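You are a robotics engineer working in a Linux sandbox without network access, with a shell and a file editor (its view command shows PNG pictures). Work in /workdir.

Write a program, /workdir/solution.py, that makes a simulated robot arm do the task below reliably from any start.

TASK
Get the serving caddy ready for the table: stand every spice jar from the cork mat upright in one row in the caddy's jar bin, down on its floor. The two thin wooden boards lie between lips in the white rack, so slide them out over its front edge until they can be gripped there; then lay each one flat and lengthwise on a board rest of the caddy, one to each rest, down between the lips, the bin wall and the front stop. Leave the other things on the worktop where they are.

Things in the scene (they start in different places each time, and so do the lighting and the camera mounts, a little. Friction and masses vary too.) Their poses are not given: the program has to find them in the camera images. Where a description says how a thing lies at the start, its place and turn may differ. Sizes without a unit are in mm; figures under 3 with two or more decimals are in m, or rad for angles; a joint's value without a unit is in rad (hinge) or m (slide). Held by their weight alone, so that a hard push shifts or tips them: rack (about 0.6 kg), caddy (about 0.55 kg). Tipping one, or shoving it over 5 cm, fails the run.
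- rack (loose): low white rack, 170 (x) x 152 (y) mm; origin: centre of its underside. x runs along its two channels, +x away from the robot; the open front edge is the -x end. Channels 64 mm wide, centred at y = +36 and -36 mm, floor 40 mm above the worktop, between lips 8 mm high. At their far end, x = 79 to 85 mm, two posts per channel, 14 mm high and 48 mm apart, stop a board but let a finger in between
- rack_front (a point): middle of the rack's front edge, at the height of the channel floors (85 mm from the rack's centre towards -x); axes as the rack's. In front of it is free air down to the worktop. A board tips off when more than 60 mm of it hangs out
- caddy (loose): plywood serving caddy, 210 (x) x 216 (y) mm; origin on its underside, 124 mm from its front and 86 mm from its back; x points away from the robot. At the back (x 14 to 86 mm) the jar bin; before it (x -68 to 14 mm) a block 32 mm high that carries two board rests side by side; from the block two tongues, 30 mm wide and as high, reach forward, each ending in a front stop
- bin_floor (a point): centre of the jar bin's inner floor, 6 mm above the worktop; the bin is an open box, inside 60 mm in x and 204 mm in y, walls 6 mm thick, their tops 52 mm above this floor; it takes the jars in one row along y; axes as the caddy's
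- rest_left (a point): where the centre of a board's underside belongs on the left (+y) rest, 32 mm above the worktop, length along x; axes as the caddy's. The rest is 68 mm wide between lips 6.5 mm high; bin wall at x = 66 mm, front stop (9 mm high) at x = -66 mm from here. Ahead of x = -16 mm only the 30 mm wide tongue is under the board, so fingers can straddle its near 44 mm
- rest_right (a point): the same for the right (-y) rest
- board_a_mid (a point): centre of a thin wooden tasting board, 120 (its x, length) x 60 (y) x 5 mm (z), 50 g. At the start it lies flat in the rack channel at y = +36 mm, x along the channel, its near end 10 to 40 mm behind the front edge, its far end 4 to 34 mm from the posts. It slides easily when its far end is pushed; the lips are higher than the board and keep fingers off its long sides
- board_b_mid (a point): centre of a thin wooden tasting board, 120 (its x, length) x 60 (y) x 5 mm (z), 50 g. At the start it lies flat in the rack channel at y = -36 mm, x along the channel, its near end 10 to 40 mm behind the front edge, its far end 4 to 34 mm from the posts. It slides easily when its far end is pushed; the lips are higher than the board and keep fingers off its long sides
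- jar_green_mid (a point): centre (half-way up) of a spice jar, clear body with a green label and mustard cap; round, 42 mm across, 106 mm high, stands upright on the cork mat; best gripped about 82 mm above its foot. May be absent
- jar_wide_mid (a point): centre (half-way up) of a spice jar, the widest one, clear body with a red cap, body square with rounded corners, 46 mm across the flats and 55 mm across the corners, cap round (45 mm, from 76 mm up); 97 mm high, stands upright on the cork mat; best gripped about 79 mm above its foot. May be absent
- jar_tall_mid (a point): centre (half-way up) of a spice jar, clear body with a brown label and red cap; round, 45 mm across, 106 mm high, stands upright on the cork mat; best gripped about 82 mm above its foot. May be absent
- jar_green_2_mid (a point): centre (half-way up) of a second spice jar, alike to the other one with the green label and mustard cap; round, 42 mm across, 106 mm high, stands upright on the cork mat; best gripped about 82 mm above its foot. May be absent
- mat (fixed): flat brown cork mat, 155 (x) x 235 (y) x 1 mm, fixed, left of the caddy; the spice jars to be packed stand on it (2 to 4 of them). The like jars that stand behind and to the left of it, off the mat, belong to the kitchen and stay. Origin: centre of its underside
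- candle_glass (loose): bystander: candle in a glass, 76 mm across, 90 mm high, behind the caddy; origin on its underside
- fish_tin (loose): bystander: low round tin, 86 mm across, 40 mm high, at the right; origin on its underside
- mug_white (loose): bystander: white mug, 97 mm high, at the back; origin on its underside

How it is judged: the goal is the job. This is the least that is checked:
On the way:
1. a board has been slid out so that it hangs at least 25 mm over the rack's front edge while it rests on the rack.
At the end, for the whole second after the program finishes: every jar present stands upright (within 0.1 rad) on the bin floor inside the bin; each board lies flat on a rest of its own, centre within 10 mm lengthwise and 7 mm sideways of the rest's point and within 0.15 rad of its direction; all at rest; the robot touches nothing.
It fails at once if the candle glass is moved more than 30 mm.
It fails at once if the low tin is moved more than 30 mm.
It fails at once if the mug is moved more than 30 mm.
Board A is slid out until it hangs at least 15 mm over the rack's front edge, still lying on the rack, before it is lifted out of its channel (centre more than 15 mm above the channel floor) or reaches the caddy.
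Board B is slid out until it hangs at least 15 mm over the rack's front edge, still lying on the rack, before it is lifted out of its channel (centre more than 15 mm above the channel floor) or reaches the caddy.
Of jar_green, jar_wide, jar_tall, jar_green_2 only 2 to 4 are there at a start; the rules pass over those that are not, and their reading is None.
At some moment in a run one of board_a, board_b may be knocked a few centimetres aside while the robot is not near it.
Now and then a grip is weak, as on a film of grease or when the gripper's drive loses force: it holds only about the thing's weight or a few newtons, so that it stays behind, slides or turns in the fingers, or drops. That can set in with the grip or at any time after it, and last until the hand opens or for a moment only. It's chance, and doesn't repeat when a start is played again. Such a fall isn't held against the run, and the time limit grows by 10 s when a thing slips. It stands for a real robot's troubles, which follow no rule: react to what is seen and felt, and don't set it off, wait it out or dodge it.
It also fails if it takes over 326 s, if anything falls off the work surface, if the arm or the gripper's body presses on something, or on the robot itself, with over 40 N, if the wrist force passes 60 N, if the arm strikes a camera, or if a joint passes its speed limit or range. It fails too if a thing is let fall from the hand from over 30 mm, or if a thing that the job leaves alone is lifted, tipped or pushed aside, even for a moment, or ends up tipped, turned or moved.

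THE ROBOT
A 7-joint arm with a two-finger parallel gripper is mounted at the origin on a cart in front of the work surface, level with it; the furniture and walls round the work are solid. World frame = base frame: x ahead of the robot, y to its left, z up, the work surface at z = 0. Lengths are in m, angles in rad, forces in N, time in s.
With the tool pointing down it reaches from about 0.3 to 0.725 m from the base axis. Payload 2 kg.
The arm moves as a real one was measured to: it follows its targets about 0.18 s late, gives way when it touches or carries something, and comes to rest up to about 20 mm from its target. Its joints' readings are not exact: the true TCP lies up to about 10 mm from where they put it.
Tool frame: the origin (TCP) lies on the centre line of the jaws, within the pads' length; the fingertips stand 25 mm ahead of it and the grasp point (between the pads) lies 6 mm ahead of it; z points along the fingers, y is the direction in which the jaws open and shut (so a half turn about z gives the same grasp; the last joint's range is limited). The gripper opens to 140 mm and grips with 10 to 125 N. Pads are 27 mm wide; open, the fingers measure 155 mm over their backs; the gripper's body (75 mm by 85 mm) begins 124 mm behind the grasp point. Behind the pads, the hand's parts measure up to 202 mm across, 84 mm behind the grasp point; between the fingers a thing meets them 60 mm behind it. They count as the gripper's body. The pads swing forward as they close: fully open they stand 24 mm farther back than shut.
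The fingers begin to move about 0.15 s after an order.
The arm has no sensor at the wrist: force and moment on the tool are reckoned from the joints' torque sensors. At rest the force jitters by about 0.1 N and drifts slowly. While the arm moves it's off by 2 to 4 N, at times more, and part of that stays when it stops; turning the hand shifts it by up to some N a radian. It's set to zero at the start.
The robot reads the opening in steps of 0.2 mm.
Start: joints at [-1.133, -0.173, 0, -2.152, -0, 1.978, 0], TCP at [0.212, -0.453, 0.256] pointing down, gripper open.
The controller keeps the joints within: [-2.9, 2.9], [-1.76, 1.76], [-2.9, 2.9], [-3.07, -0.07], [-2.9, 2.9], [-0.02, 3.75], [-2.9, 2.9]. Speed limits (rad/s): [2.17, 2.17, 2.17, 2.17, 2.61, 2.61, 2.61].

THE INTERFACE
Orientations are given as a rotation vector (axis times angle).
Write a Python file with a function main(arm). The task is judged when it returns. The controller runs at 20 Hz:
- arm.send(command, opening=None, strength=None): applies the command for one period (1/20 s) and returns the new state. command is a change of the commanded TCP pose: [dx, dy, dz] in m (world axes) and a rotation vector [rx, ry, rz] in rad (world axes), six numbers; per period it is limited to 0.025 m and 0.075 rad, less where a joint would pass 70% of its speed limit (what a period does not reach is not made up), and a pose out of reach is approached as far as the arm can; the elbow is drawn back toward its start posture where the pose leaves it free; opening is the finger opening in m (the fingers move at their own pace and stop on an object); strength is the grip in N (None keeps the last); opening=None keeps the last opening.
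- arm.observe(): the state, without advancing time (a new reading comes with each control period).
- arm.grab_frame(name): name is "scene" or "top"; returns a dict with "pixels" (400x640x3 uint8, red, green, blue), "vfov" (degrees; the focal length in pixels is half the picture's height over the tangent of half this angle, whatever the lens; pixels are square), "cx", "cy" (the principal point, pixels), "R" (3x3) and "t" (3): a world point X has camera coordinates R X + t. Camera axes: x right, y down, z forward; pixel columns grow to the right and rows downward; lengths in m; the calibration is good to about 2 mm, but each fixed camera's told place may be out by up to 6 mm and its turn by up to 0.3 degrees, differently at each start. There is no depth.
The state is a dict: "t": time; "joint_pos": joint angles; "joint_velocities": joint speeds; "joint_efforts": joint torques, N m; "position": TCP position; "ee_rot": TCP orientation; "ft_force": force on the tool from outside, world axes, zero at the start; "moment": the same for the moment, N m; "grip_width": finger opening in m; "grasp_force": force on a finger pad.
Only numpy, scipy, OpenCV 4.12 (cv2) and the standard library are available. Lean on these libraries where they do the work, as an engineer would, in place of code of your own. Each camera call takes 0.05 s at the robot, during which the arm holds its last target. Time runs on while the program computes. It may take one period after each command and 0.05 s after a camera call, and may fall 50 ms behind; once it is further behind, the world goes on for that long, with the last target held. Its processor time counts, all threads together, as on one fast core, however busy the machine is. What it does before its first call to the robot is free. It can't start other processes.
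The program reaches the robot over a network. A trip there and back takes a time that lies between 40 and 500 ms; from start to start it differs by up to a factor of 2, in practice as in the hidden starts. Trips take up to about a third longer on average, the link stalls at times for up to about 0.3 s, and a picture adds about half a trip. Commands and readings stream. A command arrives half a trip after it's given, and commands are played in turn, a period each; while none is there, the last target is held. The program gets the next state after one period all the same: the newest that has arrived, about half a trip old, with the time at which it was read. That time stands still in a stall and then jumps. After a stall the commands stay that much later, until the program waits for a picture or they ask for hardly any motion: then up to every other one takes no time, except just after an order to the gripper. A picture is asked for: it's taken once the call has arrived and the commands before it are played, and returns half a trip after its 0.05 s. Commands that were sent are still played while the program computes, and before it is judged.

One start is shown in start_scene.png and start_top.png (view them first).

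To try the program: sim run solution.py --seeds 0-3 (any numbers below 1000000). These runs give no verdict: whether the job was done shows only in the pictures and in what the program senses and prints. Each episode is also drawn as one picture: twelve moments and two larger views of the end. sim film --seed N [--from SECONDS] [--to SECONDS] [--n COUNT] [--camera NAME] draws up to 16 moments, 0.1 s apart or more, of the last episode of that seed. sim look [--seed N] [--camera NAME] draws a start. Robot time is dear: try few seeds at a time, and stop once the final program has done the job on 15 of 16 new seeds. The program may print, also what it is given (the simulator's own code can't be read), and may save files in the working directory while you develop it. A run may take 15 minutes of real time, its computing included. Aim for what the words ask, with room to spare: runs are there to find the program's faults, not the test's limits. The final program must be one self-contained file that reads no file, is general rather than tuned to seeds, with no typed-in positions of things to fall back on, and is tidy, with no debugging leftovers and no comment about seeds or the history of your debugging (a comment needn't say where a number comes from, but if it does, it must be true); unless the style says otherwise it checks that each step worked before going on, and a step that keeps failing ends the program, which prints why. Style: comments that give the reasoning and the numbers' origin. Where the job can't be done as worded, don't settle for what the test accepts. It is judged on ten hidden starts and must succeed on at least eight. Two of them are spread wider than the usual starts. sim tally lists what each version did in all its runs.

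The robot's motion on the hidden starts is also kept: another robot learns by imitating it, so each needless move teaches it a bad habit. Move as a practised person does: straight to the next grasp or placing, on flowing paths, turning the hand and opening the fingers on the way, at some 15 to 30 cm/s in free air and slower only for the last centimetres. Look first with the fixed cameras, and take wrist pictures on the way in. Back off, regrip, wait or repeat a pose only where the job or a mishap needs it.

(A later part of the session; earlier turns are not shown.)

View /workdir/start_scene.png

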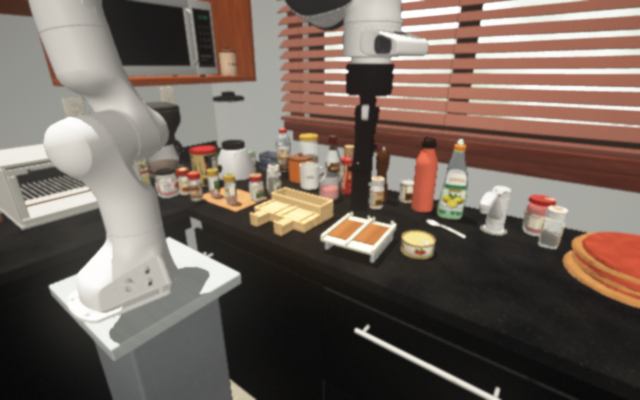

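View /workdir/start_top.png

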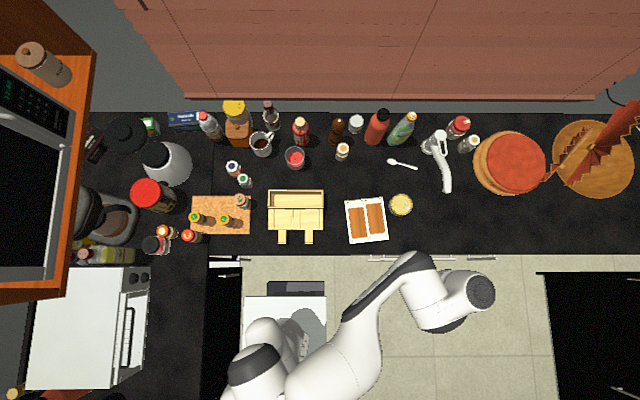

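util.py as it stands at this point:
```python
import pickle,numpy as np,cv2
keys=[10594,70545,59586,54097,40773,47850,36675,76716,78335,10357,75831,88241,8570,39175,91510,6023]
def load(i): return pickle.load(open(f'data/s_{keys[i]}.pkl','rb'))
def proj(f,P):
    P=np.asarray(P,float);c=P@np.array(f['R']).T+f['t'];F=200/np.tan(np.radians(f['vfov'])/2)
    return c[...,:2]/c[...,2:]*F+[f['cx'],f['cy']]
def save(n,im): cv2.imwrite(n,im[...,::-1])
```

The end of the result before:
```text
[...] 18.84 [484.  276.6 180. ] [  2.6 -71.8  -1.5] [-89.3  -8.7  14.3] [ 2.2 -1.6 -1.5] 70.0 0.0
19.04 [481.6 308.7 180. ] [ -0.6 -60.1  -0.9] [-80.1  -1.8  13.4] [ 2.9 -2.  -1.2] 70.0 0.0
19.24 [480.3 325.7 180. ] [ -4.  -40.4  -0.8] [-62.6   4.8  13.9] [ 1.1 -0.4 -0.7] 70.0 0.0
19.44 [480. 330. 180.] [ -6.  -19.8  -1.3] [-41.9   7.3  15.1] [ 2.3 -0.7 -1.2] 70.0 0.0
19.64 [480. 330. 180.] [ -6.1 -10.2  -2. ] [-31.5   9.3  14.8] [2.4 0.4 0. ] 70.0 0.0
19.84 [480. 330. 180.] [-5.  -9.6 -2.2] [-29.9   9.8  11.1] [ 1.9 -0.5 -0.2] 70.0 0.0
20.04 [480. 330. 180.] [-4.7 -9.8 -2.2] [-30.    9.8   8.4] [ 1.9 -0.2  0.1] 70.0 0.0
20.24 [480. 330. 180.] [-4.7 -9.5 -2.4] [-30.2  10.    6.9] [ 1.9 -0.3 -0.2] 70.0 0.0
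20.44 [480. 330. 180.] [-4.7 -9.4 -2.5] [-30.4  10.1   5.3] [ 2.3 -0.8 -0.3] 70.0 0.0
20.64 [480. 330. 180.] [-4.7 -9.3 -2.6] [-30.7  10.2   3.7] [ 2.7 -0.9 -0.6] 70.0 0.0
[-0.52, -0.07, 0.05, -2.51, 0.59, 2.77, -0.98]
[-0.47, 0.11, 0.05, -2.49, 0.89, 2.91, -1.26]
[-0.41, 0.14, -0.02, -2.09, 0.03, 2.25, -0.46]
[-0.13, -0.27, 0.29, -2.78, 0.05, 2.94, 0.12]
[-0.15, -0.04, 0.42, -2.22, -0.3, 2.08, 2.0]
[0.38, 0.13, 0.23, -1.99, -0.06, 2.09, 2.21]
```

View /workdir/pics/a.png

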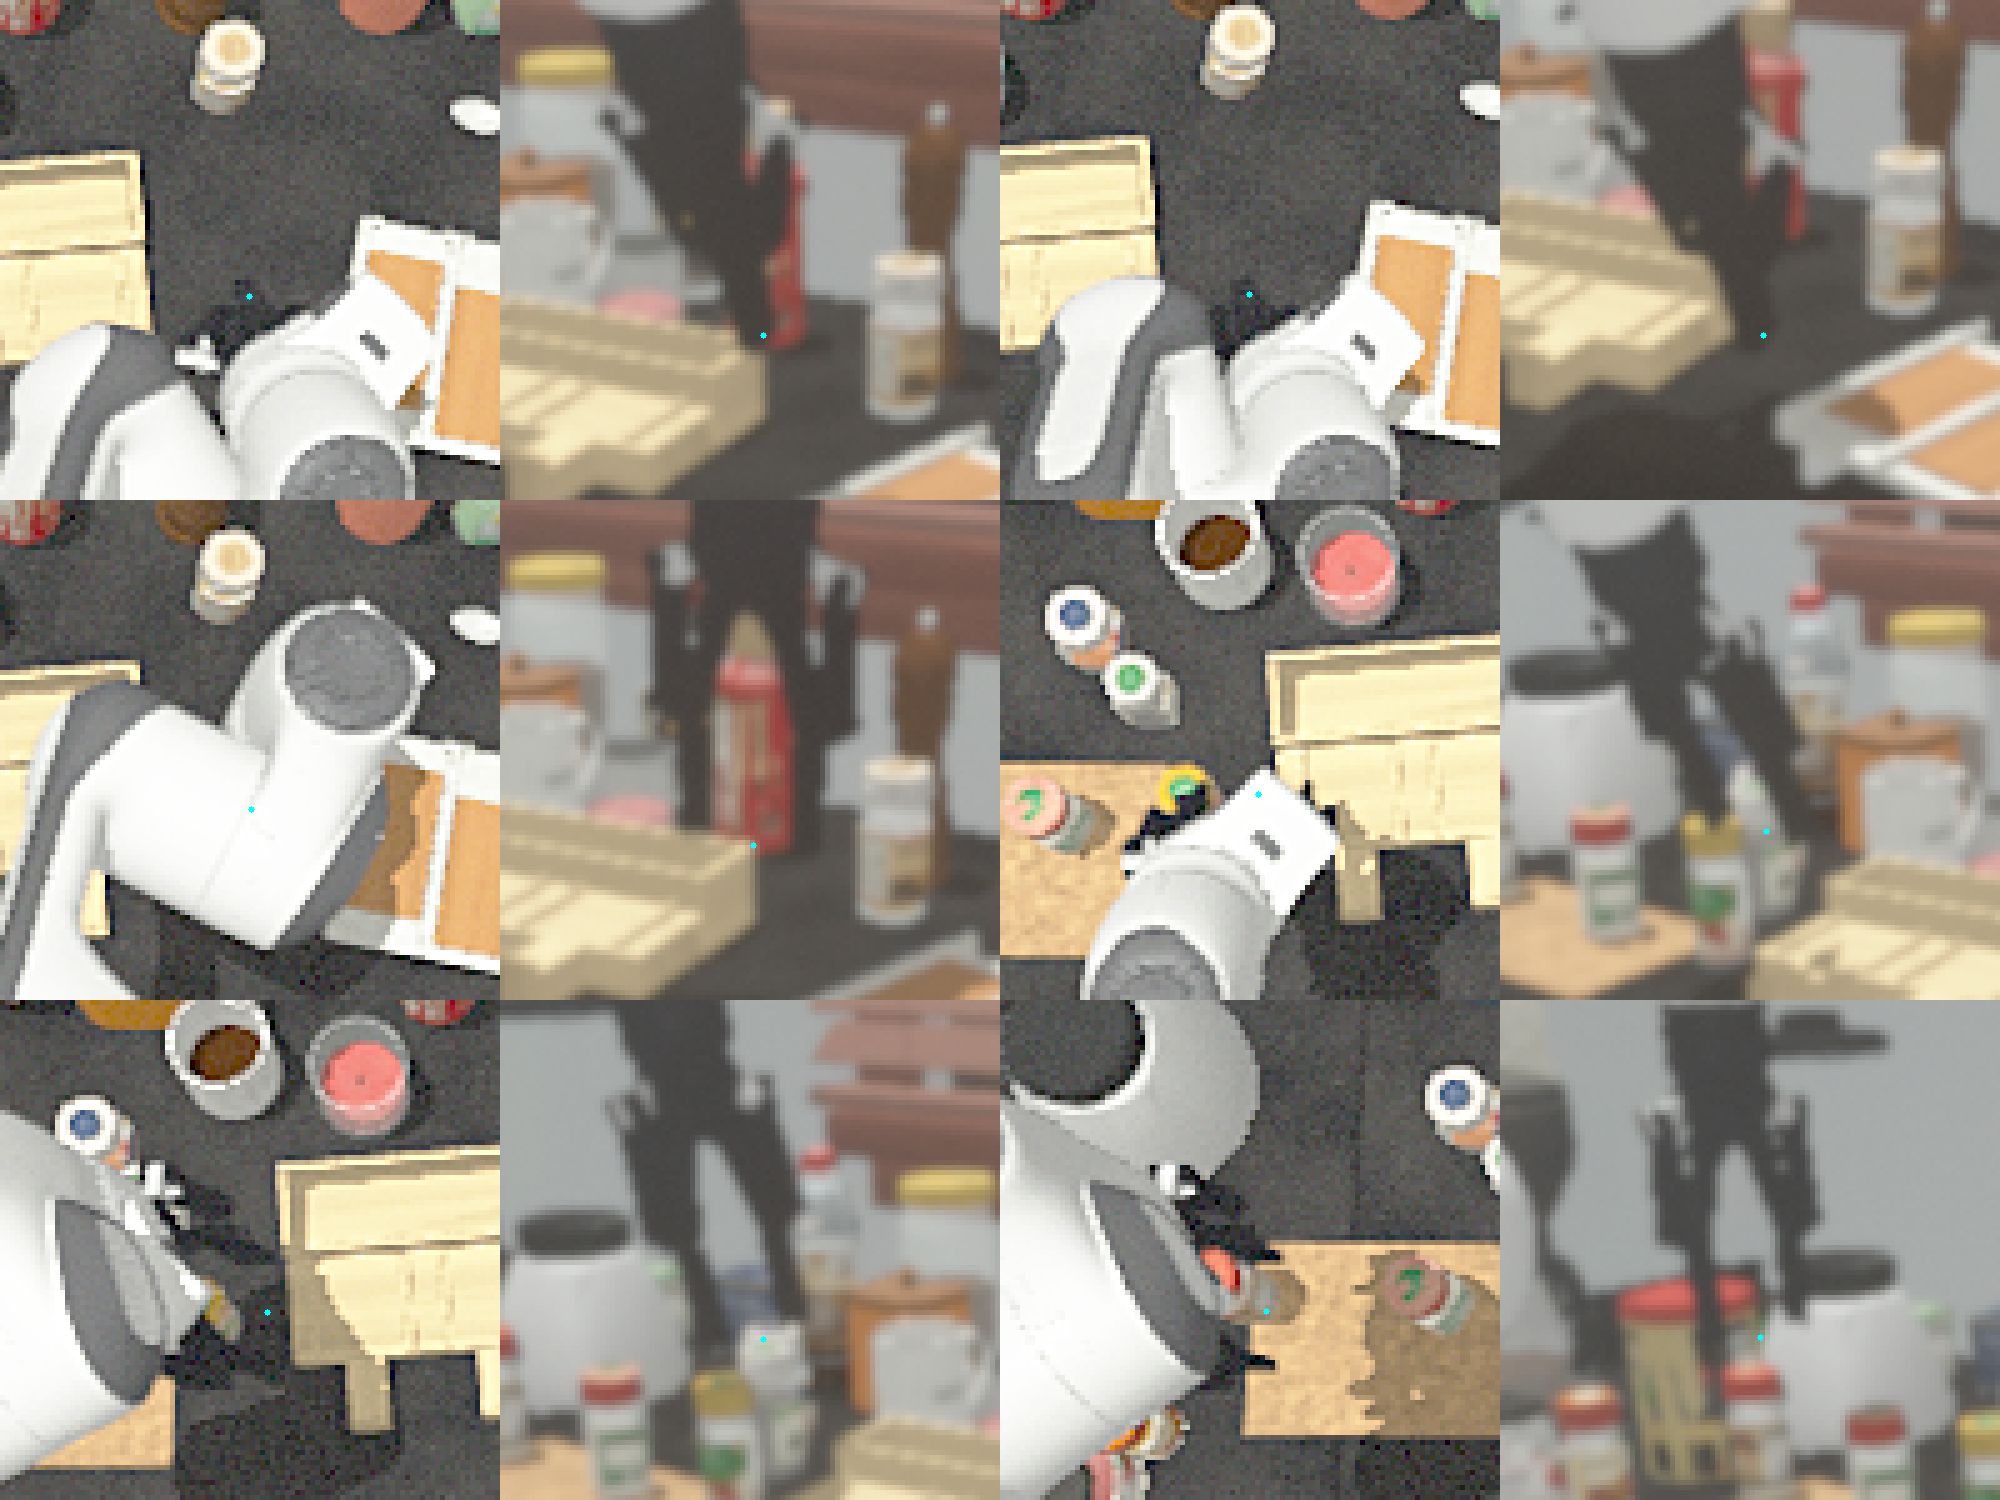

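```bash
cd /workdir; python3 -c "
from util import *
ims=[cv2.resize(load(i)[1][0]['top']['pixels'][150:260,140:280],None,fx=7,fy=7,interpolation=cv2.INTER_NEAREST) for i in (1,2,6,14)]
save('pics/a.png',np.vstack([np.hstack(ims[:2]),np.hstack(ims[2:])]))
a=load(1)[1];d=a[0]['top']['pixels'].astype(float)-a[1]['top']['pixels'];print(d.std(),a[0]['top']['t'],a[1]['top']['t'])
im=a[0]['top']['pixels']
print(im[190,260:275].tolist());print(im[200,338:375].tolist())
"
```

View /workdir/pics/a.png

```text
5.1664627355467205 [-0.10705454  0.51050535  1.28650481] [-0.10705454  0.51050535  1.28650481]
[[43, 40, 40], [34, 40, 36], [36, 42, 35], [38, 34, 30], [33, 34, 34], [10, 10, 21], [228, 208, 138], [255, 249, 171], [158, 135, 82], [219, 186, 110], [255, 244, 160], [252, 239, 154], [250, 237, 152], [249, 234, 151], [250, 237, 153]]
[[22, 25, 25], [27, 28, 31], [19, 14, 13], [2, 6, 2], [237, 239, 219], [255, 255, 255], [252, 255, 253], [187, 131, 88], [229, 139, 56], [222, 136, 66], [215, 132, 60], [204, 124, 56], [211, 132, 66], [218, 132, 60], [216, 132, 58], [222, 139, 64], [218, 134, 61], [214, 137, 63], [213, 130, 60], [216, 133, 59], [222, 136, 58], [226, 135, 49], [176, 118, 72], [236, 248, 242], [255, 255, 255], [255, 255, 255], [198, 108, 30], [222, 138, 57], [216, 134, 62], [206, 125, 56], [211, 127, 63], [216, 136, 68], [217, 130, 59], [222, 138, 68], [222, 135, 60], [217, 134, 64], [215, 127, 60]]
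```

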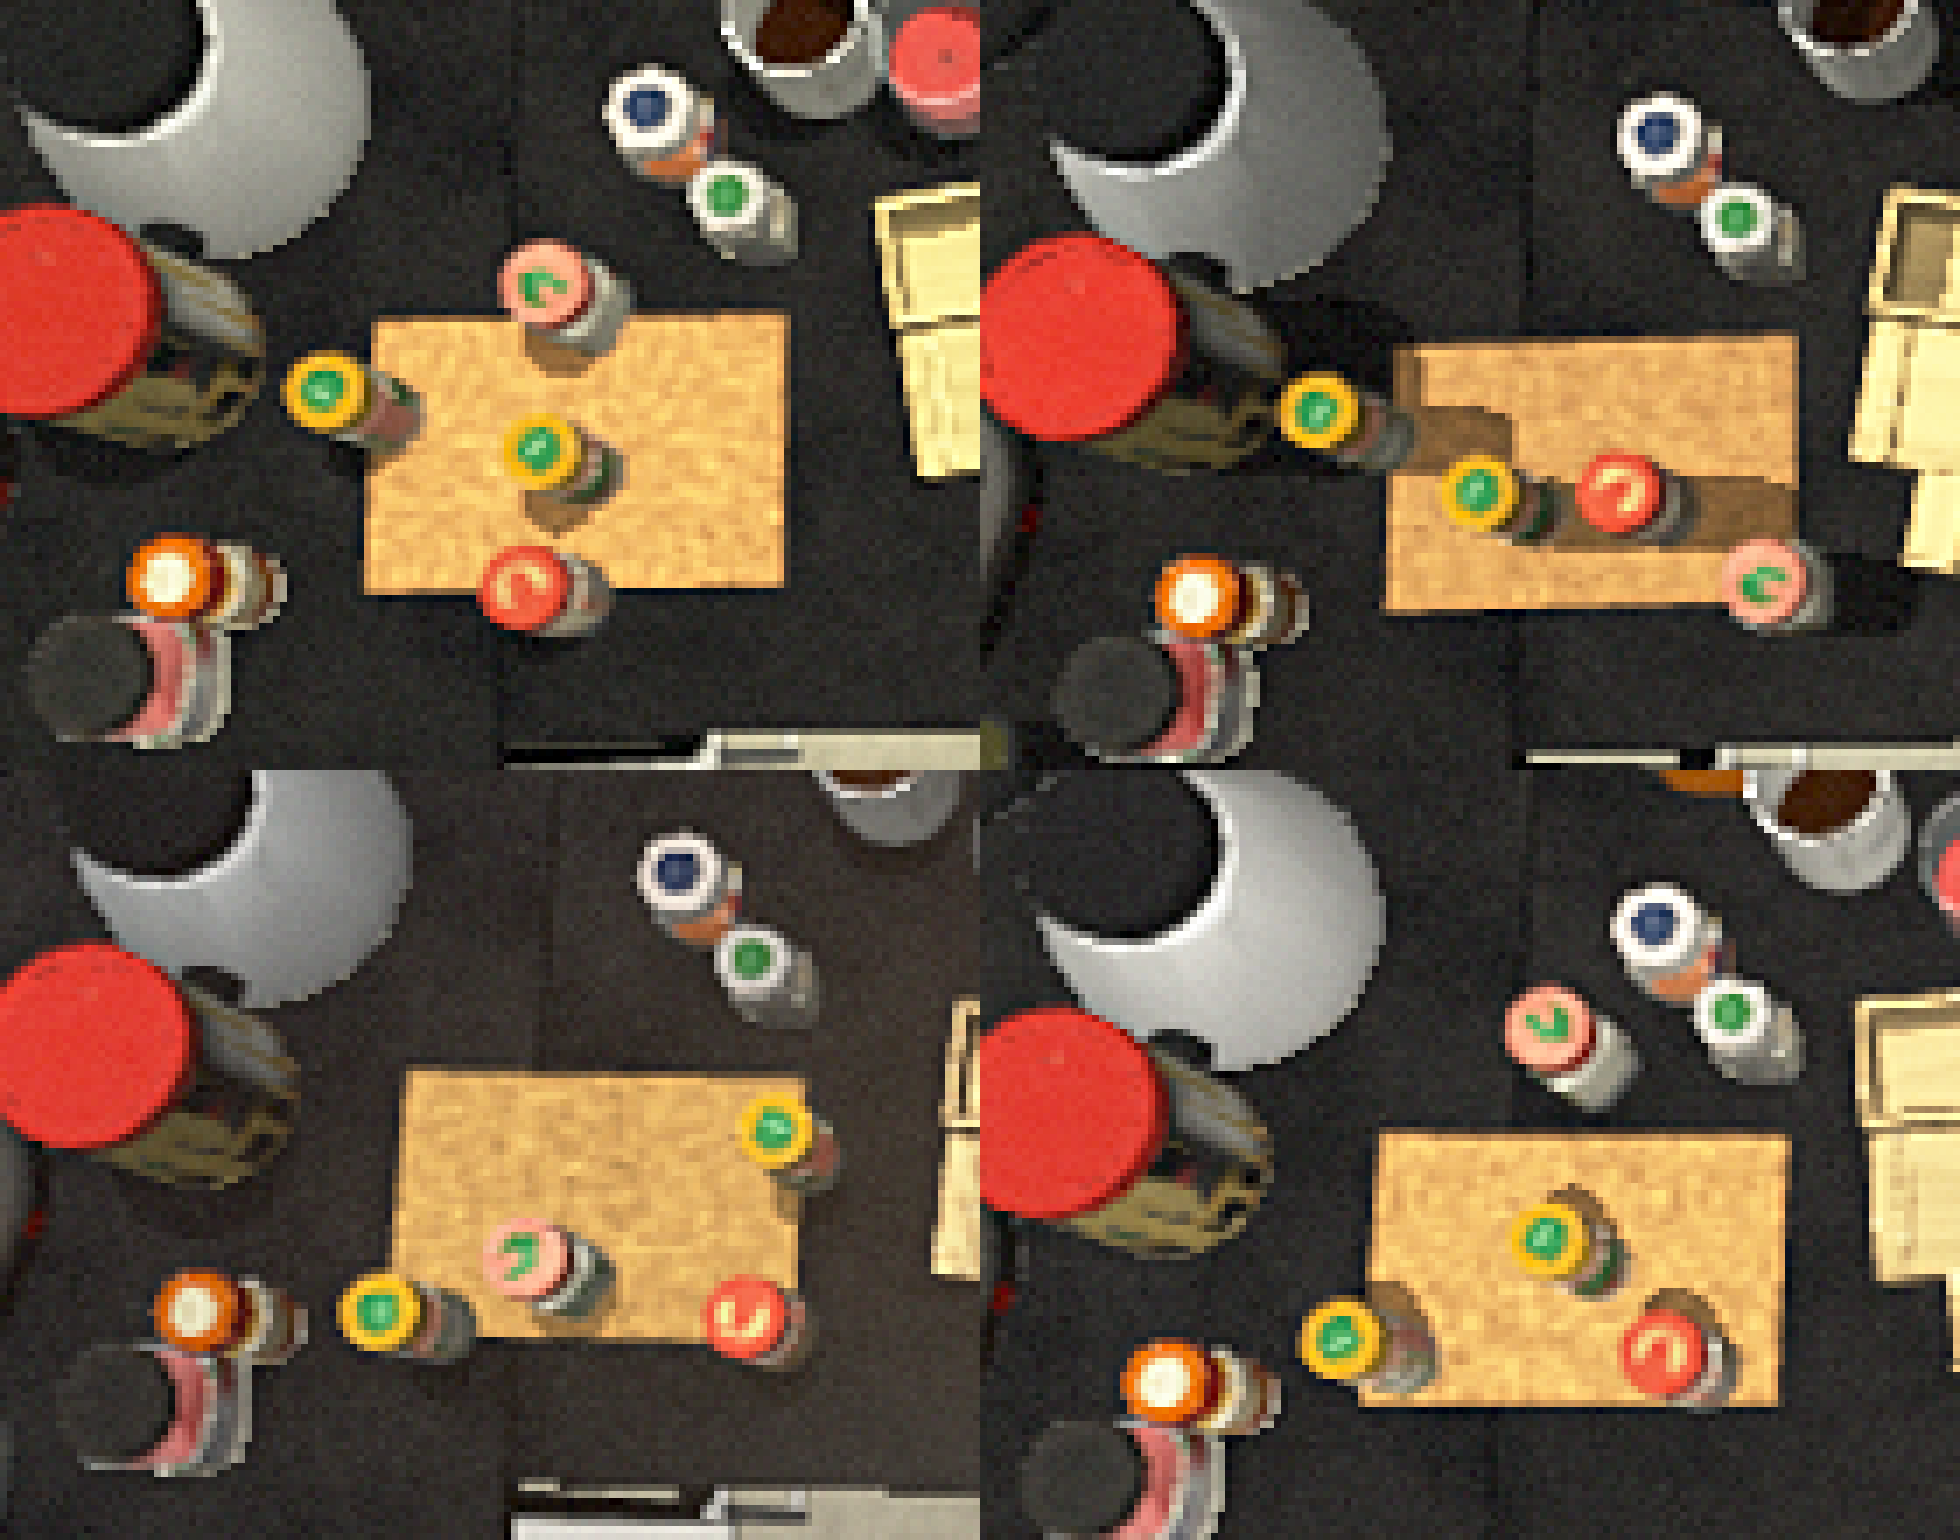

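```bash
cd /workdir; cat > vis.py <<'E'
from dataclasses import dataclass

import cv2
import numpy as np
from scipy.ndimage import map_coordinates
from scipy.optimize import least_squares
from scipy.spatial.transform import Rotation

cv2.setNumThreads(1)

# ---------------------------------------------------------------- geometry
# Sizes are from the task description unless a comment says otherwise.
# A box is (x0, x1, y0, y1, z0, z1) in its thing's own frame.
REST_X, REST_Z = -0.052, 0.032
REST_Y = 0.052          # not given: measured from the tongues in top pictures
BIN_X, BIN_Z, BIN_HALF, BIN_TOP = 0.050, 0.006, 0.102, 0.058
CADDY = [(0.014, 0.086, -0.108, 0.108, 0, BIN_TOP), (-0.068, 0.014, -0.108, 0.108, 0, REST_Z)]
for _y in (REST_Y, -REST_Y):
    CADDY += [(-0.124, -0.068, _y - 0.015, _y + 0.015, 0, REST_Z),
              (-0.124, -0.118, _y - 0.015, _y + 0.015, 0, REST_Z + 0.009)]
RACK_FRONT, RACK_Z, CHANNEL_Y = -0.085, 0.040, 0.036
RACK = [(-0.085, 0.085, -0.076, 0.076, 0.034, RACK_Z),
        (-0.085, 0.085, 0.068, 0.076, 0.034, 0.048), (-0.085, 0.085, -0.076, -0.068, 0.034, 0.048)]
BOARD_L, BOARD_W, BOARD_T = 0.120, 0.060, 0.005
BOARD = [(-BOARD_L / 2, BOARD_L / 2, -BOARD_W / 2, BOARD_W / 2, BOARD_T, BOARD_T)]

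# Where things are looked for: the arm's reach ahead of it, (x0, x1, y0, y1).
WORKSPACE = (0.30, 0.78, -0.60, 0.60)


@dataclass(frozen=True)
class JarKind:
    name: str
    width: float
    height: float
    grip: float         # height of the grasp point above the foot
    cap: float          # cap radius
    most: int           # how many of them there can be
    ring: tuple         # red and green share of the cap's rim, sampled from top pictures
    core: tuple         # the same for the cap's middle


KINDS = (JarKind("wide", 0.046, 0.097, 0.079, 0.0225, 1, (0.46, 0.30), (0.30, 0.42)),
         JarKind("tall", 0.045, 0.106, 0.082, 0.0215, 1, (0.65, 0.21), (0.53, 0.28)),
         JarKind("green", 0.042, 0.106, 0.082, 0.0200, 2, (0.53, 0.42), (0.17, 0.54)))


@dataclass
class Pose:
    """Place and turn of a thing that lies level, with the height of its origin."""
    x: float
    y: float
    yaw: float
    z: float = 0.0

    @property
    def xy(self):
        return np.array([self.x, self.y])

    def turn(self, v):
        return Rotation.from_euler("z", self.yaw).apply(v)

    def world(self, p):
        return self.turn(p) + [self.x, self.y, self.z]

    def local(self, p):
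        return Rotation.from_euler("z", -self.yaw).apply(np.asarray(p) - [self.x, self.y, self.z])


# ---------------------------------------------------------------- vision
class View:
    """One picture with its calibration."""

    def __init__(self, frame):
        self.rgb = np.asarray(frame["pixels"], np.float32)
        f = self.rgb.shape[0] / 2 / np.tan(np.radians(frame["vfov"]) / 2)
        k = np.array([[f, 0, frame["cx"]], [0, f, frame["cy"]], [0, 0, 1]])
        rot, t = np.asarray(frame["R"]), np.asarray(frame["t"])
        self.matrix = k @ np.c_[rot, t]
        self.eye = -rot.T @ t

    def project(self, points):
        h = np.asarray(points) @ self.matrix[:, :3].T + self.matrix[:, 3]
        return h[..., :2] / h[..., 2:]

    def sample(self, image, points):
        uv = self.project(points)
        return map_coordinates(image, [uv[..., 1], uv[..., 0]], order=1, mode="nearest")

    def plan(self, z, area, cell):
        """The picture redrawn on the level plane at height z: rows along x, columns along y."""
        x0, x1, y0, y1 = area
        grid = np.array([[0, cell, x0], [cell, 0, y0], [0, 0, z], [0, 0, 1]])
        size = (int((y1 - y0) / cell) + 1, int((x1 - x0) / cell) + 1)
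        return cv2.warpPerspective(self.rgb, self.matrix @ grid, size,
                                   flags=cv2.INTER_LINEAR | cv2.WARP_INVERSE_MAP)


def shares(rgb):
    """Red and green share of each pixel: they stay the same in a shadow."""
    return (rgb[..., :2] + 4) / (rgb.sum(-1, keepdims=True) + 12)


def ramp(v, zero, one):
    return np.clip((v - zero) / (one - zero), 0, 1)


def brightness(rgb):
    return ramp(rgb[..., 0], 50, 230)


def plywood(rgb):
    r, g, b = np.moveaxis(rgb, -1, 0)
    return ramp(r, 60, 100) * ramp(g / (r + 1), 0.78, 0.85) * ramp(b / (r + 1), 0.88, 0.78)


def board_wood(rgb):
    r, g, b = np.moveaxis(rgb, -1, 0)
    return ramp(r, 50, 90) * ramp(g / (r + 1), 0.84, 0.68) * ramp(g / (r + 1), 0.42, 0.52)


def white(rgb):
    return ramp(rgb.min(-1), 70, 110) * ramp(rgb.min(-1) / (rgb.max(-1) + 1), 0.75, 0.85)


def footprint(boxes, yaw, half, cell, grow=0.0):
    """Mask of the boxes seen from straight above, on a square plan 2 * half cells wide."""
    mask = np.zeros((2 * half + 1,) * 2, np.uint8)
    for x0, x1, y0, y1, *_ in boxes:
        corners = Pose(0, 0, yaw).world([(x0 - grow, y0 - grow, 0), (x1 + grow, y0 - grow, 0),
                                         (x1 + grow, y1 + grow, 0), (x0 - grow, y1 + grow, 0)])
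        cv2.fillConvexPoly(mask, np.round((corners[:, 1::-1] / cell + half) * 16).astype(np.int32),
                           1, shift=4)
    return mask.astype(np.float32)


def match_shape(score, boxes, area, cell, yaws):
    """Best place and turn for the boxes' footprint: high score inside, low in a band round it."""
    half = int((np.hypot(*np.abs(boxes)[:, [[0, 1], [2, 3]]].max((0, 2))) + 0.012) / cell)
    padded = cv2.copyMakeBorder(score, *[half] * 4, cv2.BORDER_CONSTANT)
    best = (-1, None)
    for yaw in yaws:
        inside = footprint(boxes, yaw, half, cell)
        band = footprint(boxes, yaw, half, cell, 0.012) - inside
        fit = cv2.matchTemplate(padded, inside / inside.sum() - band / band.sum(), cv2.TM_CCORR)
        _, top, _, (col, row) = cv2.minMaxLoc(fit)
        if top > best[0]:
            best = (top, Pose(area[0] + row * cell, area[2] + col * cell, yaw))
    return best


def outline(view, boxes, pose):
    """Points (own frame) and outward normals on those box edges that bound the thing's picture."""
    points, normals = [], []
    for x0, x1, y0, y1, z0, z1 in boxes:
        ring = np.array([(x0, y0), (x1, y0), (x1, y1), (x0, y1)])
        for a, b in zip(ring, np.roll(ring, -1, 0)):
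            length = np.linalg.norm(b - a)
            along = (b - a) / length
            for s in np.arange(0.005, length - 0.004, 0.003):
                for z in {z0, z1}:
                    points.append((*(a + s * along), z))
                    normals.append((along[1], -along[0], 0))
    points, normals = np.array(points), np.array(normals)
    # Keep a point if the ray from the camera through a spot just outside it misses every box.
    eye = pose.local(view.eye)
    ray = points + 0.0005 * normals - eye
    keep = np.ones(len(points), bool)
    for box in np.reshape(boxes, (-1, 3, 2)):
        t = (box[None] - eye[:, None]) / ray[:, :, None]
        keep &= t.min(2).max(1) > t.max(2).min(1)
    return points[keep], normals[keep]


def find_edges(view, image, points, normals, reach, least):
    """Distance along each normal to where the image falls most steeply, and whether it does."""
    step = 0.0005
    s = np.arange(-reach - 0.003, reach + 0.0031, step)
    profile = view.sample(image, points[:, None] + s[:, None] * normals[:, None])
    fall = profile[:, :-12] - profile[:, 12:]       # over 6 mm: between one and two pixels
    weight = np.clip(fall - 0.7 * fall.max(1, keepdims=True), 0, None) + 1e-9
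    peak = fall.argmax(1)
    weight *= np.abs(np.arange(fall.shape[1]) - peak[:, None]) <= 8
    found = (fall.max(1) > least) & (peak > 0) & (peak < fall.shape[1] - 1)
    return weight @ s[6:-6] / weight.sum(1), found


def fit_outline(view, image, boxes, pose, reaches=(0.010, 0.005, 0.004), usable=None, swell=0.0):
    """Pull a pose onto the edges in the image. Returns it and the share of its outline that fits."""
    points, normals = outline(view, boxes, pose)
    points = points + swell * normals
    for reach in reaches:
        p, n = pose.world(points), pose.turn(normals)
        gap, found = find_edges(view, image, p, n, reach, 0.25)
        if usable is not None:
            found &= usable(p + gap[:, None] * n, n)
        if found.sum() < 12:
            return pose, 0.0
        arm = p[:, :2] - pose.xy
        jac = np.c_[n[:, :2], (n[:, 1] * arm[:, 0] - n[:, 0] * arm[:, 1]) / 0.1][found]
        # The last three rows hold the pose still in any direction that the edges leave free.
        jac, want = np.vstack([jac, 0.1 * np.eye(3)]), np.r_[gap[found], 0, 0, 0] * 1e3
        fit = least_squares(lambda d: jac @ d - want, np.zeros(3), jac=lambda d: jac,
                            loss="soft_l1", f_scale=1.0)
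        dx, dy, turn = fit.x / 1e3
        pose = Pose(pose.x + dx, pose.y + dy, pose.yaw + turn / 0.1, pose.z)
    return pose, float((np.abs(fit.fun[:-3]) < 2.5).sum() / len(points))


def find_fixture(view, boxes, colour):
    """The caddy or the rack, anywhere in reach; both have their front towards the robot."""
    cell = 0.005
    score = colour(view.plan(0.04, WORKSPACE, cell))
    _, rough = match_shape(score, boxes, WORKSPACE, cell, np.arange(-0.6, 0.61, 0.1))
    return fit_outline(view, brightness(view.rgb), boxes, rough)


def rack_colour(rgb):
    """A rack with its boards in it is white all round and orange inside."""
    near = np.ones((9, 9), np.uint8)
    pale = white(rgb)
    return np.maximum(pale, board_wood(rgb) * cv2.dilate(pale, near))


@dataclass
class Jar:
    kind: JarKind
    xy: np.ndarray


def find_jars(view, area=WORKSPACE, foot=0.001):
    """The standing jars of the job, told from the kitchen's own by the two colours of their caps."""
    cell = 0.003
    radius = np.hypot(*np.mgrid[-7:8, -7:8]) * cell
    ring, core = [m / m.sum() for m in (np.float32((radius > 0.0135) & (radius < 0.019)),
                                        np.float32(radius < 0.0095))]
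    jars = []
    for kind in KINDS:
        top = foot + kind.height
        plan = view.plan(top, area, cell)
        tint = shares(plan)
        cost = (cv2.filter2D(np.abs(tint - np.float32(kind.ring)).sum(-1), -1, ring)
                + np.abs(cv2.filter2D(tint, -1, core) - np.float32(kind.core)).sum(-1))
        for _ in range(kind.most):
            low, _, (col, row), _ = cv2.minMaxLoc(cost)
            if DEBUG: print(kind.name, '%.3f'%low, np.round([area[0] + row * cell, area[2] + col * cell],3), cv2.filter2D(tint,-1,ring)[row,col].round(2), cv2.filter2D(tint,-1,core)[row,col].round(2))
            if low > 0.13:
                break
            cv2.circle(cost, (col, row), 10, 1.0, -1)
            rim = cv2.filter2D(plan, -1, ring)[row, col]
            jars.append(Jar(kind, fit_cap(view, rim, [area[0] + row * cell, area[2] + col * cell, top],
                                          kind.cap)))
    return jars


def fit_cap(view, rim, centre, radius):
    """Centre of a cap, from the circle along which its rim colour ends."""
    likeness = ramp(np.linalg.norm(view.rgb - rim, axis=-1), 110, 20)
    angle = np.linspace(0, 2 * np.pi, 40, endpoint=False)
    normals = np.c_[np.cos(angle), np.sin(angle), 0 * angle]
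    centre = np.array(centre)
    for reach in (0.006, 0.004):
        gap, found = find_edges(view, likeness, centre + radius * normals, normals, reach, 0.2)
        if found.sum() < 15:
            break
        jac = np.c_[normals[found, :2], np.ones(found.sum())]
        fit = least_squares(lambda d: jac @ d - gap[found] * 1e3, np.zeros(3), loss="soft_l1")
        centre[:2] += fit.x[:2] / 1e3
    if DEBUG: print('   r',fit.x[2].round(1),found.sum(),fit.fun.std().round(2))
    return centre[:2]
DEBUG=False
E
cat > t1.py <<'E'
from util import *; import vis,time; from vis import *
vis.DEBUG=True
ims=[]
for i in range(16):
  v=View(load(i)[1][0]['top']);t=time.time()
  c,qc=find_fixture(v,CADDY,plywood);r,qr=find_fixture(v,RACK,rack_colour);t1=time.time()
  js=find_jars(v);t2=time.time()
  print(i,np.round([c.x,c.y,c.yaw,qc,r.x,r.y,r.yaw,qr,t1-t,t2-t1],3),[(j.kind.name,j.xy.round(3).tolist()) for j in js])
  # canonical views
  for k,(p,z) in enumerate(((c,.032),(r,.04))):
    g=np.mgrid[-.14:.11:.0005,-.125:.125:.0005].reshape(2,-1).T
    W=p.world(np.c_[g,np.full(len(g),z)])
    ims.append(np.stack([v.sample(v.rgb[...,ch],W) for ch in range(3)],-1).reshape(500,500,3))
m=[np.mean(ims[k::2],0).astype('uint8') for k in (0,1)]
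save('pics/a.png',np.hstack(m))
row=m[0][80,:,0].astype(float); e=np.diff((row>140).astype(int)).nonzero()[0]; print('tongue',e*.5-125+.25)
for mm,r_,c_ in ((m[0],200,146),(m[1],280,180)):
  print(np.diff((mm[r_,:,0]>140).astype(int)).nonzero()[0]*.5-124.75, np.diff((mm[:,c_,0]>140).astype(int)).nonzero()[0]*.5-139.75)
E
python3 t1.py
```

View /workdir/pics/a.png

```text
wide 0.060 [0.504 0.231] [0.43 0.31] [0.32 0.42]
   r 0.2 38 0.8
tall 0.167 [0.684 0.   ] [0.56 0.23] [0.55 0.24]
green 0.202 [0.513 0.114] [0.5  0.39] [0.25 0.48]
0 [ 0.556 -0.053  0.085  0.981  0.503 -0.391 -0.198  0.961  0.154  0.199] [('wide', [0.504, 0.231])]
wide 0.065 [0.546 0.267] [0.44 0.31] [0.33 0.42]
   r -0.9 40 0.58
tall 0.120 [0.381 0.27 ] [0.58 0.25] [0.53 0.29]
   r 0.3 40 0.63
green 0.166 [0.489 0.378] [0.52 0.39] [0.24 0.49]
1 [ 0.53  -0.024  0.144  0.991  0.516 -0.282  0.121  0.984  0.125  0.221] [('wide', [0.545, 0.265]), ('tall', [0.383, 0.27])]
wide 0.054 [0.399 0.147] [0.44 0.31] [0.32 0.42]
   r -0.3 36 0.72
tall 0.143 [0.45  0.225] [0.57 0.25] [0.52 0.29]
green 0.172 [0.453 0.3  ] [0.51 0.39] [0.24 0.49]
2 [ 0.525 -0.006 -0.181  0.977  0.511 -0.377 -0.165  0.961  0.124  0.179] [('wide', [0.401, 0.149])]
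wide 0.069 [0.369 0.255] [0.43 0.31] [0.32 0.42]
   r -0.7 35 0.77
tall 0.164 [ 0.678 -0.012] [0.56 0.23] [0.54 0.24]
green 0.196 [0.474 0.363] [0.5  0.39] [0.25 0.48]
3 [ 0.482 -0.065 -0.136  0.991  0.551 -0.387  0.032  0.973  0.126  0.184] [('wide', [0.365, 0.257])]
wide 0.182 [0.504 0.357] [0.47 0.4 ] [0.3  0.47]
tall 0.154 [ 0.78  -0.069] [0.6  0.22] [0.48 0.28]
green 0.179 [0.408 0.243] [0.48 0.41] [0.24 0.49]
4 [ 0.543  0.002 -0.14   0.997  0.551 -0.215 -0.172  0.978  0.127  0.142] []
wide 0.183 [0.615 0.348] [0.47 0.4 ] [0.3  0.47]
tall 0.166 [ 0.681 -0.135] [0.56 0.23] [0.55 0.24]
green 0.190 [0.369 0.222] [0.5  0.42] [0.26 0.48]
5 [ 0.557 -0.023 -0.189  0.973  0.476 -0.298 -0.086  0.997  0.128  0.142] []
wide 0.079 [0.429 0.276] [0.43 0.31] [0.33 0.41]
   r -0.1 38 0.95
tall 0.161 [ 0.657 -0.009] [0.56 0.23] [0.54 0.24]
green 0.200 [0.396 0.348] [0.5  0.39] [0.25 0.48]
6 [ 0.493 -0.051 -0.07   0.991  0.439 -0.307 -0.047  0.983  0.129  0.184] [('wide', [0.428, 0.275])]
wide 0.170 [0.78 0.51] [0.36 0.35] [0.3  0.43]
tall 0.183 [ 0.693 -0.021] [0.55 0.23] [0.55 0.24]
green 0.156 [0.456 0.192] [0.5  0.41] [0.23 0.5 ]
7 [ 0.502 -0.094  0.133  0.997  0.499 -0.359 -0.109  0.965  0.126  0.14 ] []
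wide 0.170 [0.78  0.498] [0.36 0.35] [0.29 0.43]
tall 0.168 [ 0.765 -0.078] [0.56 0.24] [0.53 0.28]
green 0.179 [0.477 0.192] [0.5  0.42] [0.25 0.49]
8 [ 0.507 -0.051 -0.055  0.964  0.578 -0.335  0.113  0.965  0.13   0.146] []
wide 0.181 [0.612 0.165] [0.35 0.35] [0.29 0.42]
tall 0.142 [0.534 0.258] [0.57 0.26] [0.52 0.29]
green 0.158 [0.477 0.219] [0.51 0.39] [0.23 0.5 ]
9 [ 0.5    0.061  0.16   0.835  0.476 -0.235  0.109  0.983  0.128  0.107] []
wide 0.086 [0.519 0.363] [0.44 0.31] [0.34 0.4 ]
   r -0.6 40 0.65
tall 0.156 [ 0.771 -0.072] [0.56 0.24] [0.53 0.26]
green 0.248 [0.417 0.261] [0.5  0.38] [0.27 0.46]
10 [ 0.53  -0.069  0.133  0.994  0.524 -0.408 -0.143  0.973  0.089  0.136] [('wide', [0.518, 0.365])]
wide 0.173 [0.594 0.165] [0.36 0.35] [0.29 0.42]
tall 0.135 [0.513 0.357] [0.56 0.26] [0.53 0.28]
green 0.198 [0.465 0.156] [0.5  0.39] [0.25 0.48]
11 [ 0.488 -0.105 -0.15   1.     0.487 -0.371 -0.187  0.969  0.114  0.106] []
wide 0.074 [0.504 0.264] [0.43 0.32] [0.32 0.42]
   r 0.3 27 1.24
tall 0.173 [ 0.771 -0.072] [0.57 0.24] [0.53 0.26]
green 0.170 [0.393 0.222] [0.5 0.4] [0.24 0.49]
12 [ 0.501 -0.033 -0.161  0.994  0.491 -0.253 -0.133  0.997  0.091  0.139] [('wide', [0.505, 0.267])]
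wide 0.075 [0.504 0.21 ] [0.43 0.31] [0.33 0.41]
   r -0.3 24 0.8
tall 0.163 [ 0.705 -0.033] [0.56 0.23] [0.54 0.24]
green 0.233 [0.387 0.213] [0.49 0.39] [0.26 0.47]
13 [ 0.539 -0.042 -0.203  0.993  0.494 -0.302 -0.098  0.939  0.108  0.142] [('wide', [0.504, 0.212])]
wide 0.079 [0.585 0.267] [0.43 0.32] [0.33 0.41]
   r -1.0 40 0.62
tall 0.149 [0.405 0.195] [0.56 0.26] [0.52 0.29]
green 0.182 [0.468 0.258] [0.5  0.39] [0.24 0.48]
14 [ 0.536 -0.006  0.089  0.997  0.438 -0.242  0.153  0.975  0.095  0.143] [('wide', [0.585, 0.268])]
wide 0.147 [0.597 0.171] [0.36 0.34] [0.3  0.42]
tall 0.161 [0.495 0.393] [0.55 0.27] [0.53 0.28]
green 0.234 [0.444 0.234] [0.49 0.4 ] [0.28 0.47]
15 [ 0.491 -0.015 -0.066  0.991  0.452 -0.226 -0.182  0.961  0.097  0.108] []
tongue [-68.75 -36.25  34.75  67.25]
[-109.25  108.75] [-125.75   13.75   15.25   75.25   82.75   91.25]
[-78.75  76.75] [-85.75  85.25]
```

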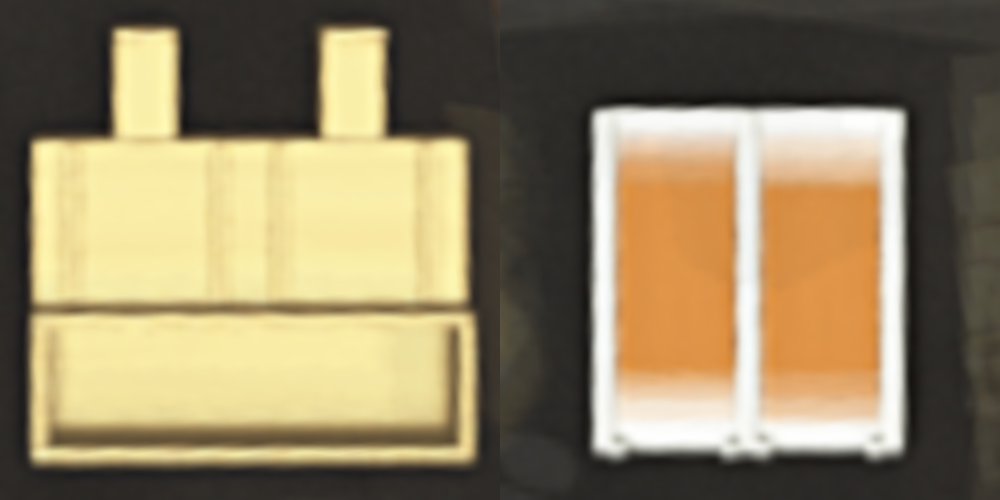

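```bash
cd /workdir; python3 - <<'E'
s=open('vis.py').read()
s=s.replace("(0.46, 0.30), (0.30, 0.42)","(0.435, 0.31), (0.325, 0.415)").replace("(0.65, 0.21), (0.53, 0.28)","(0.57, 0.255), (0.52, 0.29)").replace("(0.53, 0.42), (0.17, 0.54)","(0.505, 0.395), (0.245, 0.485)")
s=s.replace('''np.mgrid[-7:8, -7:8]) * cell
    ring, core = [m / m.sum() for m in (np.float32((radius > 0.0135) & (radius < 0.019)),
                                        np.float32(radius < 0.0095))]''','''np.mgrid[-10:11, -10:11]) * cell
    core, ring, around = [m / m.sum() for m in (np.float32((radius >= a) & (radius < b))
                                                for a, b in ((0, 0.0095), (0.0135, 0.019), (0.025, 0.031)))]''')
s=s.replace('''        cost = (cv2.filter2D(np.abs(tint - np.float32(kind.ring)).sum(-1), -1, ring)
                + np.abs(cv2.filter2D(tint, -1, core) - np.float32(kind.core)).sum(-1))
''','''        unlike = np.abs(tint - np.float32(kind.ring)).sum(-1)
        middle = cv2.filter2D(tint, -1, core)
        cost = cv2.filter2D(unlike, -1, ring) + np.abs(middle - np.float32(kind.core)).sum(-1)
        # Every cap of the job has a mark in the middle that is greener than its rim, and ends
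        # at its rim: that rules out the candle's wax and other plain red things.
        greener = middle[..., 1] - cv2.filter2D(tint[..., 1], -1, ring)
        cost += 0.1 * ramp(greener, 0.025, 0.005) + 0.1 * ramp(cv2.filter2D(unlike, -1, around), 0.06, 0.02)
''')
s=s.replace("range(kind.most)","range(kind.most+DEBUG)")
s=s.replace(", cv2.filter2D(tint,-1,ring)[row,col].round(2), cv2.filter2D(tint,-1,core)[row,col].round(2))",", greener[row,col].round(3),end=' | ')").replace("print('   r',fit.x[2].round(1),found.sum(),fit.fun.std().round(2))","print('r',fit.x[2].round(1),found.sum(),fit.fun.std().round(2),end=' || ')")
open('vis.py','w').write(s)
E
cat > t1.py <<'E'
from util import *; import vis,time; from vis import *
vis.DEBUG=True
ims=[]
for i in range(16):
  v=View(load(i)[1][0]['top']);js=find_jars(v);print();print(i,[j.kind.name for j in js])
  for j in js:
    g=np.mgrid[-.04:.04:.0005,-.04:.04:.0005].reshape(2,-1).T
    W=np.c_[g+j.xy,np.full(len(g),j.kind.height+.001)]
    im=np.stack([v.sample(v.rgb[...,ch],W) for ch in range(3)],-1).reshape(160,160,3).astype('uint8').copy()
    cv2.circle(im,(80,80),int(j.kind.cap*2000),(0,255,255));ims.append(im)
ims+=[0*ims[0]]*(-len(ims)%10)
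save('pics/a.png',np.vstack([np.hstack(ims[i:i+10]) for i in range(0,len(ims),10)]))
E
python3 t1.py
```

View /workdir/pics/a.png

```text
wide 0.041 [0.504 0.228] 0.092 | r 0.8 32 0.8 || wide 0.156 [0.324 0.6  ] 0.031 | tall 0.072 [0.51  0.384] 0.038 | r -0.1 40 0.48 || tall 0.127 [ 0.768 -0.078] 0.037 | r -0.9 20 1.89 || green 0.037 [0.513 0.114] 0.086 | r 0.6 38 0.64 || green 0.246 [0.6   0.159] 0.135 | 
0 ['wide', 'tall', 'tall', 'green']
wide 0.034 [0.546 0.267] 0.108 | r -0.9 40 0.58 || wide 0.157 [0.771 0.516] 0.042 | tall 0.058 [0.384 0.27 ] 0.048 | r 0.3 40 0.58 || tall 0.124 [ 0.78 -0.06] 0.032 | r -0.9 15 1.4 || green 0.034 [0.489 0.378] 0.099 | r 0.3 40 0.89 || green 0.045 [0.456 0.261] 0.091 | r 0.6 40 0.58 || green 0.241 [0.591 0.165] 0.133 | 
1 ['wide', 'tall', 'tall', 'green', 'green']
wide 0.025 [0.402 0.15 ] 0.098 | r -0.2 33 0.74 || wide 0.167 [0.438 0.264] 0.027 | tall 0.057 [0.45  0.225] 0.038 | r 0.6 40 0.97 || tall 0.136 [ 0.765 -0.075] 0.036 | green 0.027 [0.453 0.3  ] 0.096 | r 0.3 40 0.55 || green 0.030 [0.498 0.39 ] 0.092 | r 0.4 40 0.97 || green 0.233 [0.6   0.162] 0.14 | 
2 ['wide', 'tall', 'green', 'green']
wide 0.026 [0.369 0.258] 0.099 | r -0.7 35 0.75 || wide 0.143 [0.456 0.33 ] 0.034 | tall 0.089 [0.411 0.141] 0.048 | r 0.6 39 0.88 || tall 0.136 [ 0.768 -0.078] 0.033 | green 0.031 [0.474 0.363] 0.089 | r 0.5 40 0.76 || green 0.037 [0.531 0.21 ] 0.088 | r 0.5 40 0.94 || green 0.260 [0.594 0.156] 0.129 | 
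3 ['wide', 'tall', 'green', 'green']
wide 0.162 [0.771 0.507] 0.04 | tall 0.090 [0.501 0.189] 0.046 | r 0.5 39 0.85 || tall 0.131 [ 0.78  -0.051] 0.025 | green 0.051 [0.498 0.354] 0.07 | r 0.3 40 0.82 || green 0.052 [0.405 0.243] 0.073 | r 0.4 40 0.83 || green 0.239 [0.588 0.159] 0.137 | 
4 ['tall', 'green', 'green']
wide 0.160 [0.774 0.507] 0.047 | tall 0.079 [0.501 0.222] 0.032 | r 0.1 38 0.96 || tall 0.148 [ 0.759 -0.075] 0.044 | green 0.051 [0.369 0.222] 0.069 | r 0.4 40 0.71 || green 0.063 [0.609 0.342] 0.07 | r 0.3 40 0.74 || green 0.253 [0.594 0.156] 0.129 | 
5 ['tall', 'green', 'green']
wide 0.030 [0.429 0.276] 0.099 | r -0.1 38 0.95 || wide 0.126 [0.78  0.507] 0.065 | 
Traceback (most recent call last):
  File "/workdir/t1.py", line 5, in <module>
    v=View(load(i)[1][0]['top']);js=find_jars(v);print();print(i,[j.kind.name for j in js])
                                    ~~~~~~~~~^^^
  File "/workdir/vis.py", line 256, in find_jars
    jars.append(Jar(kind, fit_cap(view, rim, [area[0] + row * cell, area[2] + col * cell, top],
                          ~~~~~~~^^^^^^^^^^^^^^^^^^^^^^^^^^^^^^^^^^^^^^^^^^^^^^^^^^^^^^^^^^^^^^
  File "/workdir/vis.py", line 274, in fit_cap
    if DEBUG: print('r',fit.x[2].round(1),found.sum(),fit.fun.std().round(2),end=' || ')
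                        ^^^
UnboundLocalError: cannot access local variable 'fit' where it is not associated with a value
```

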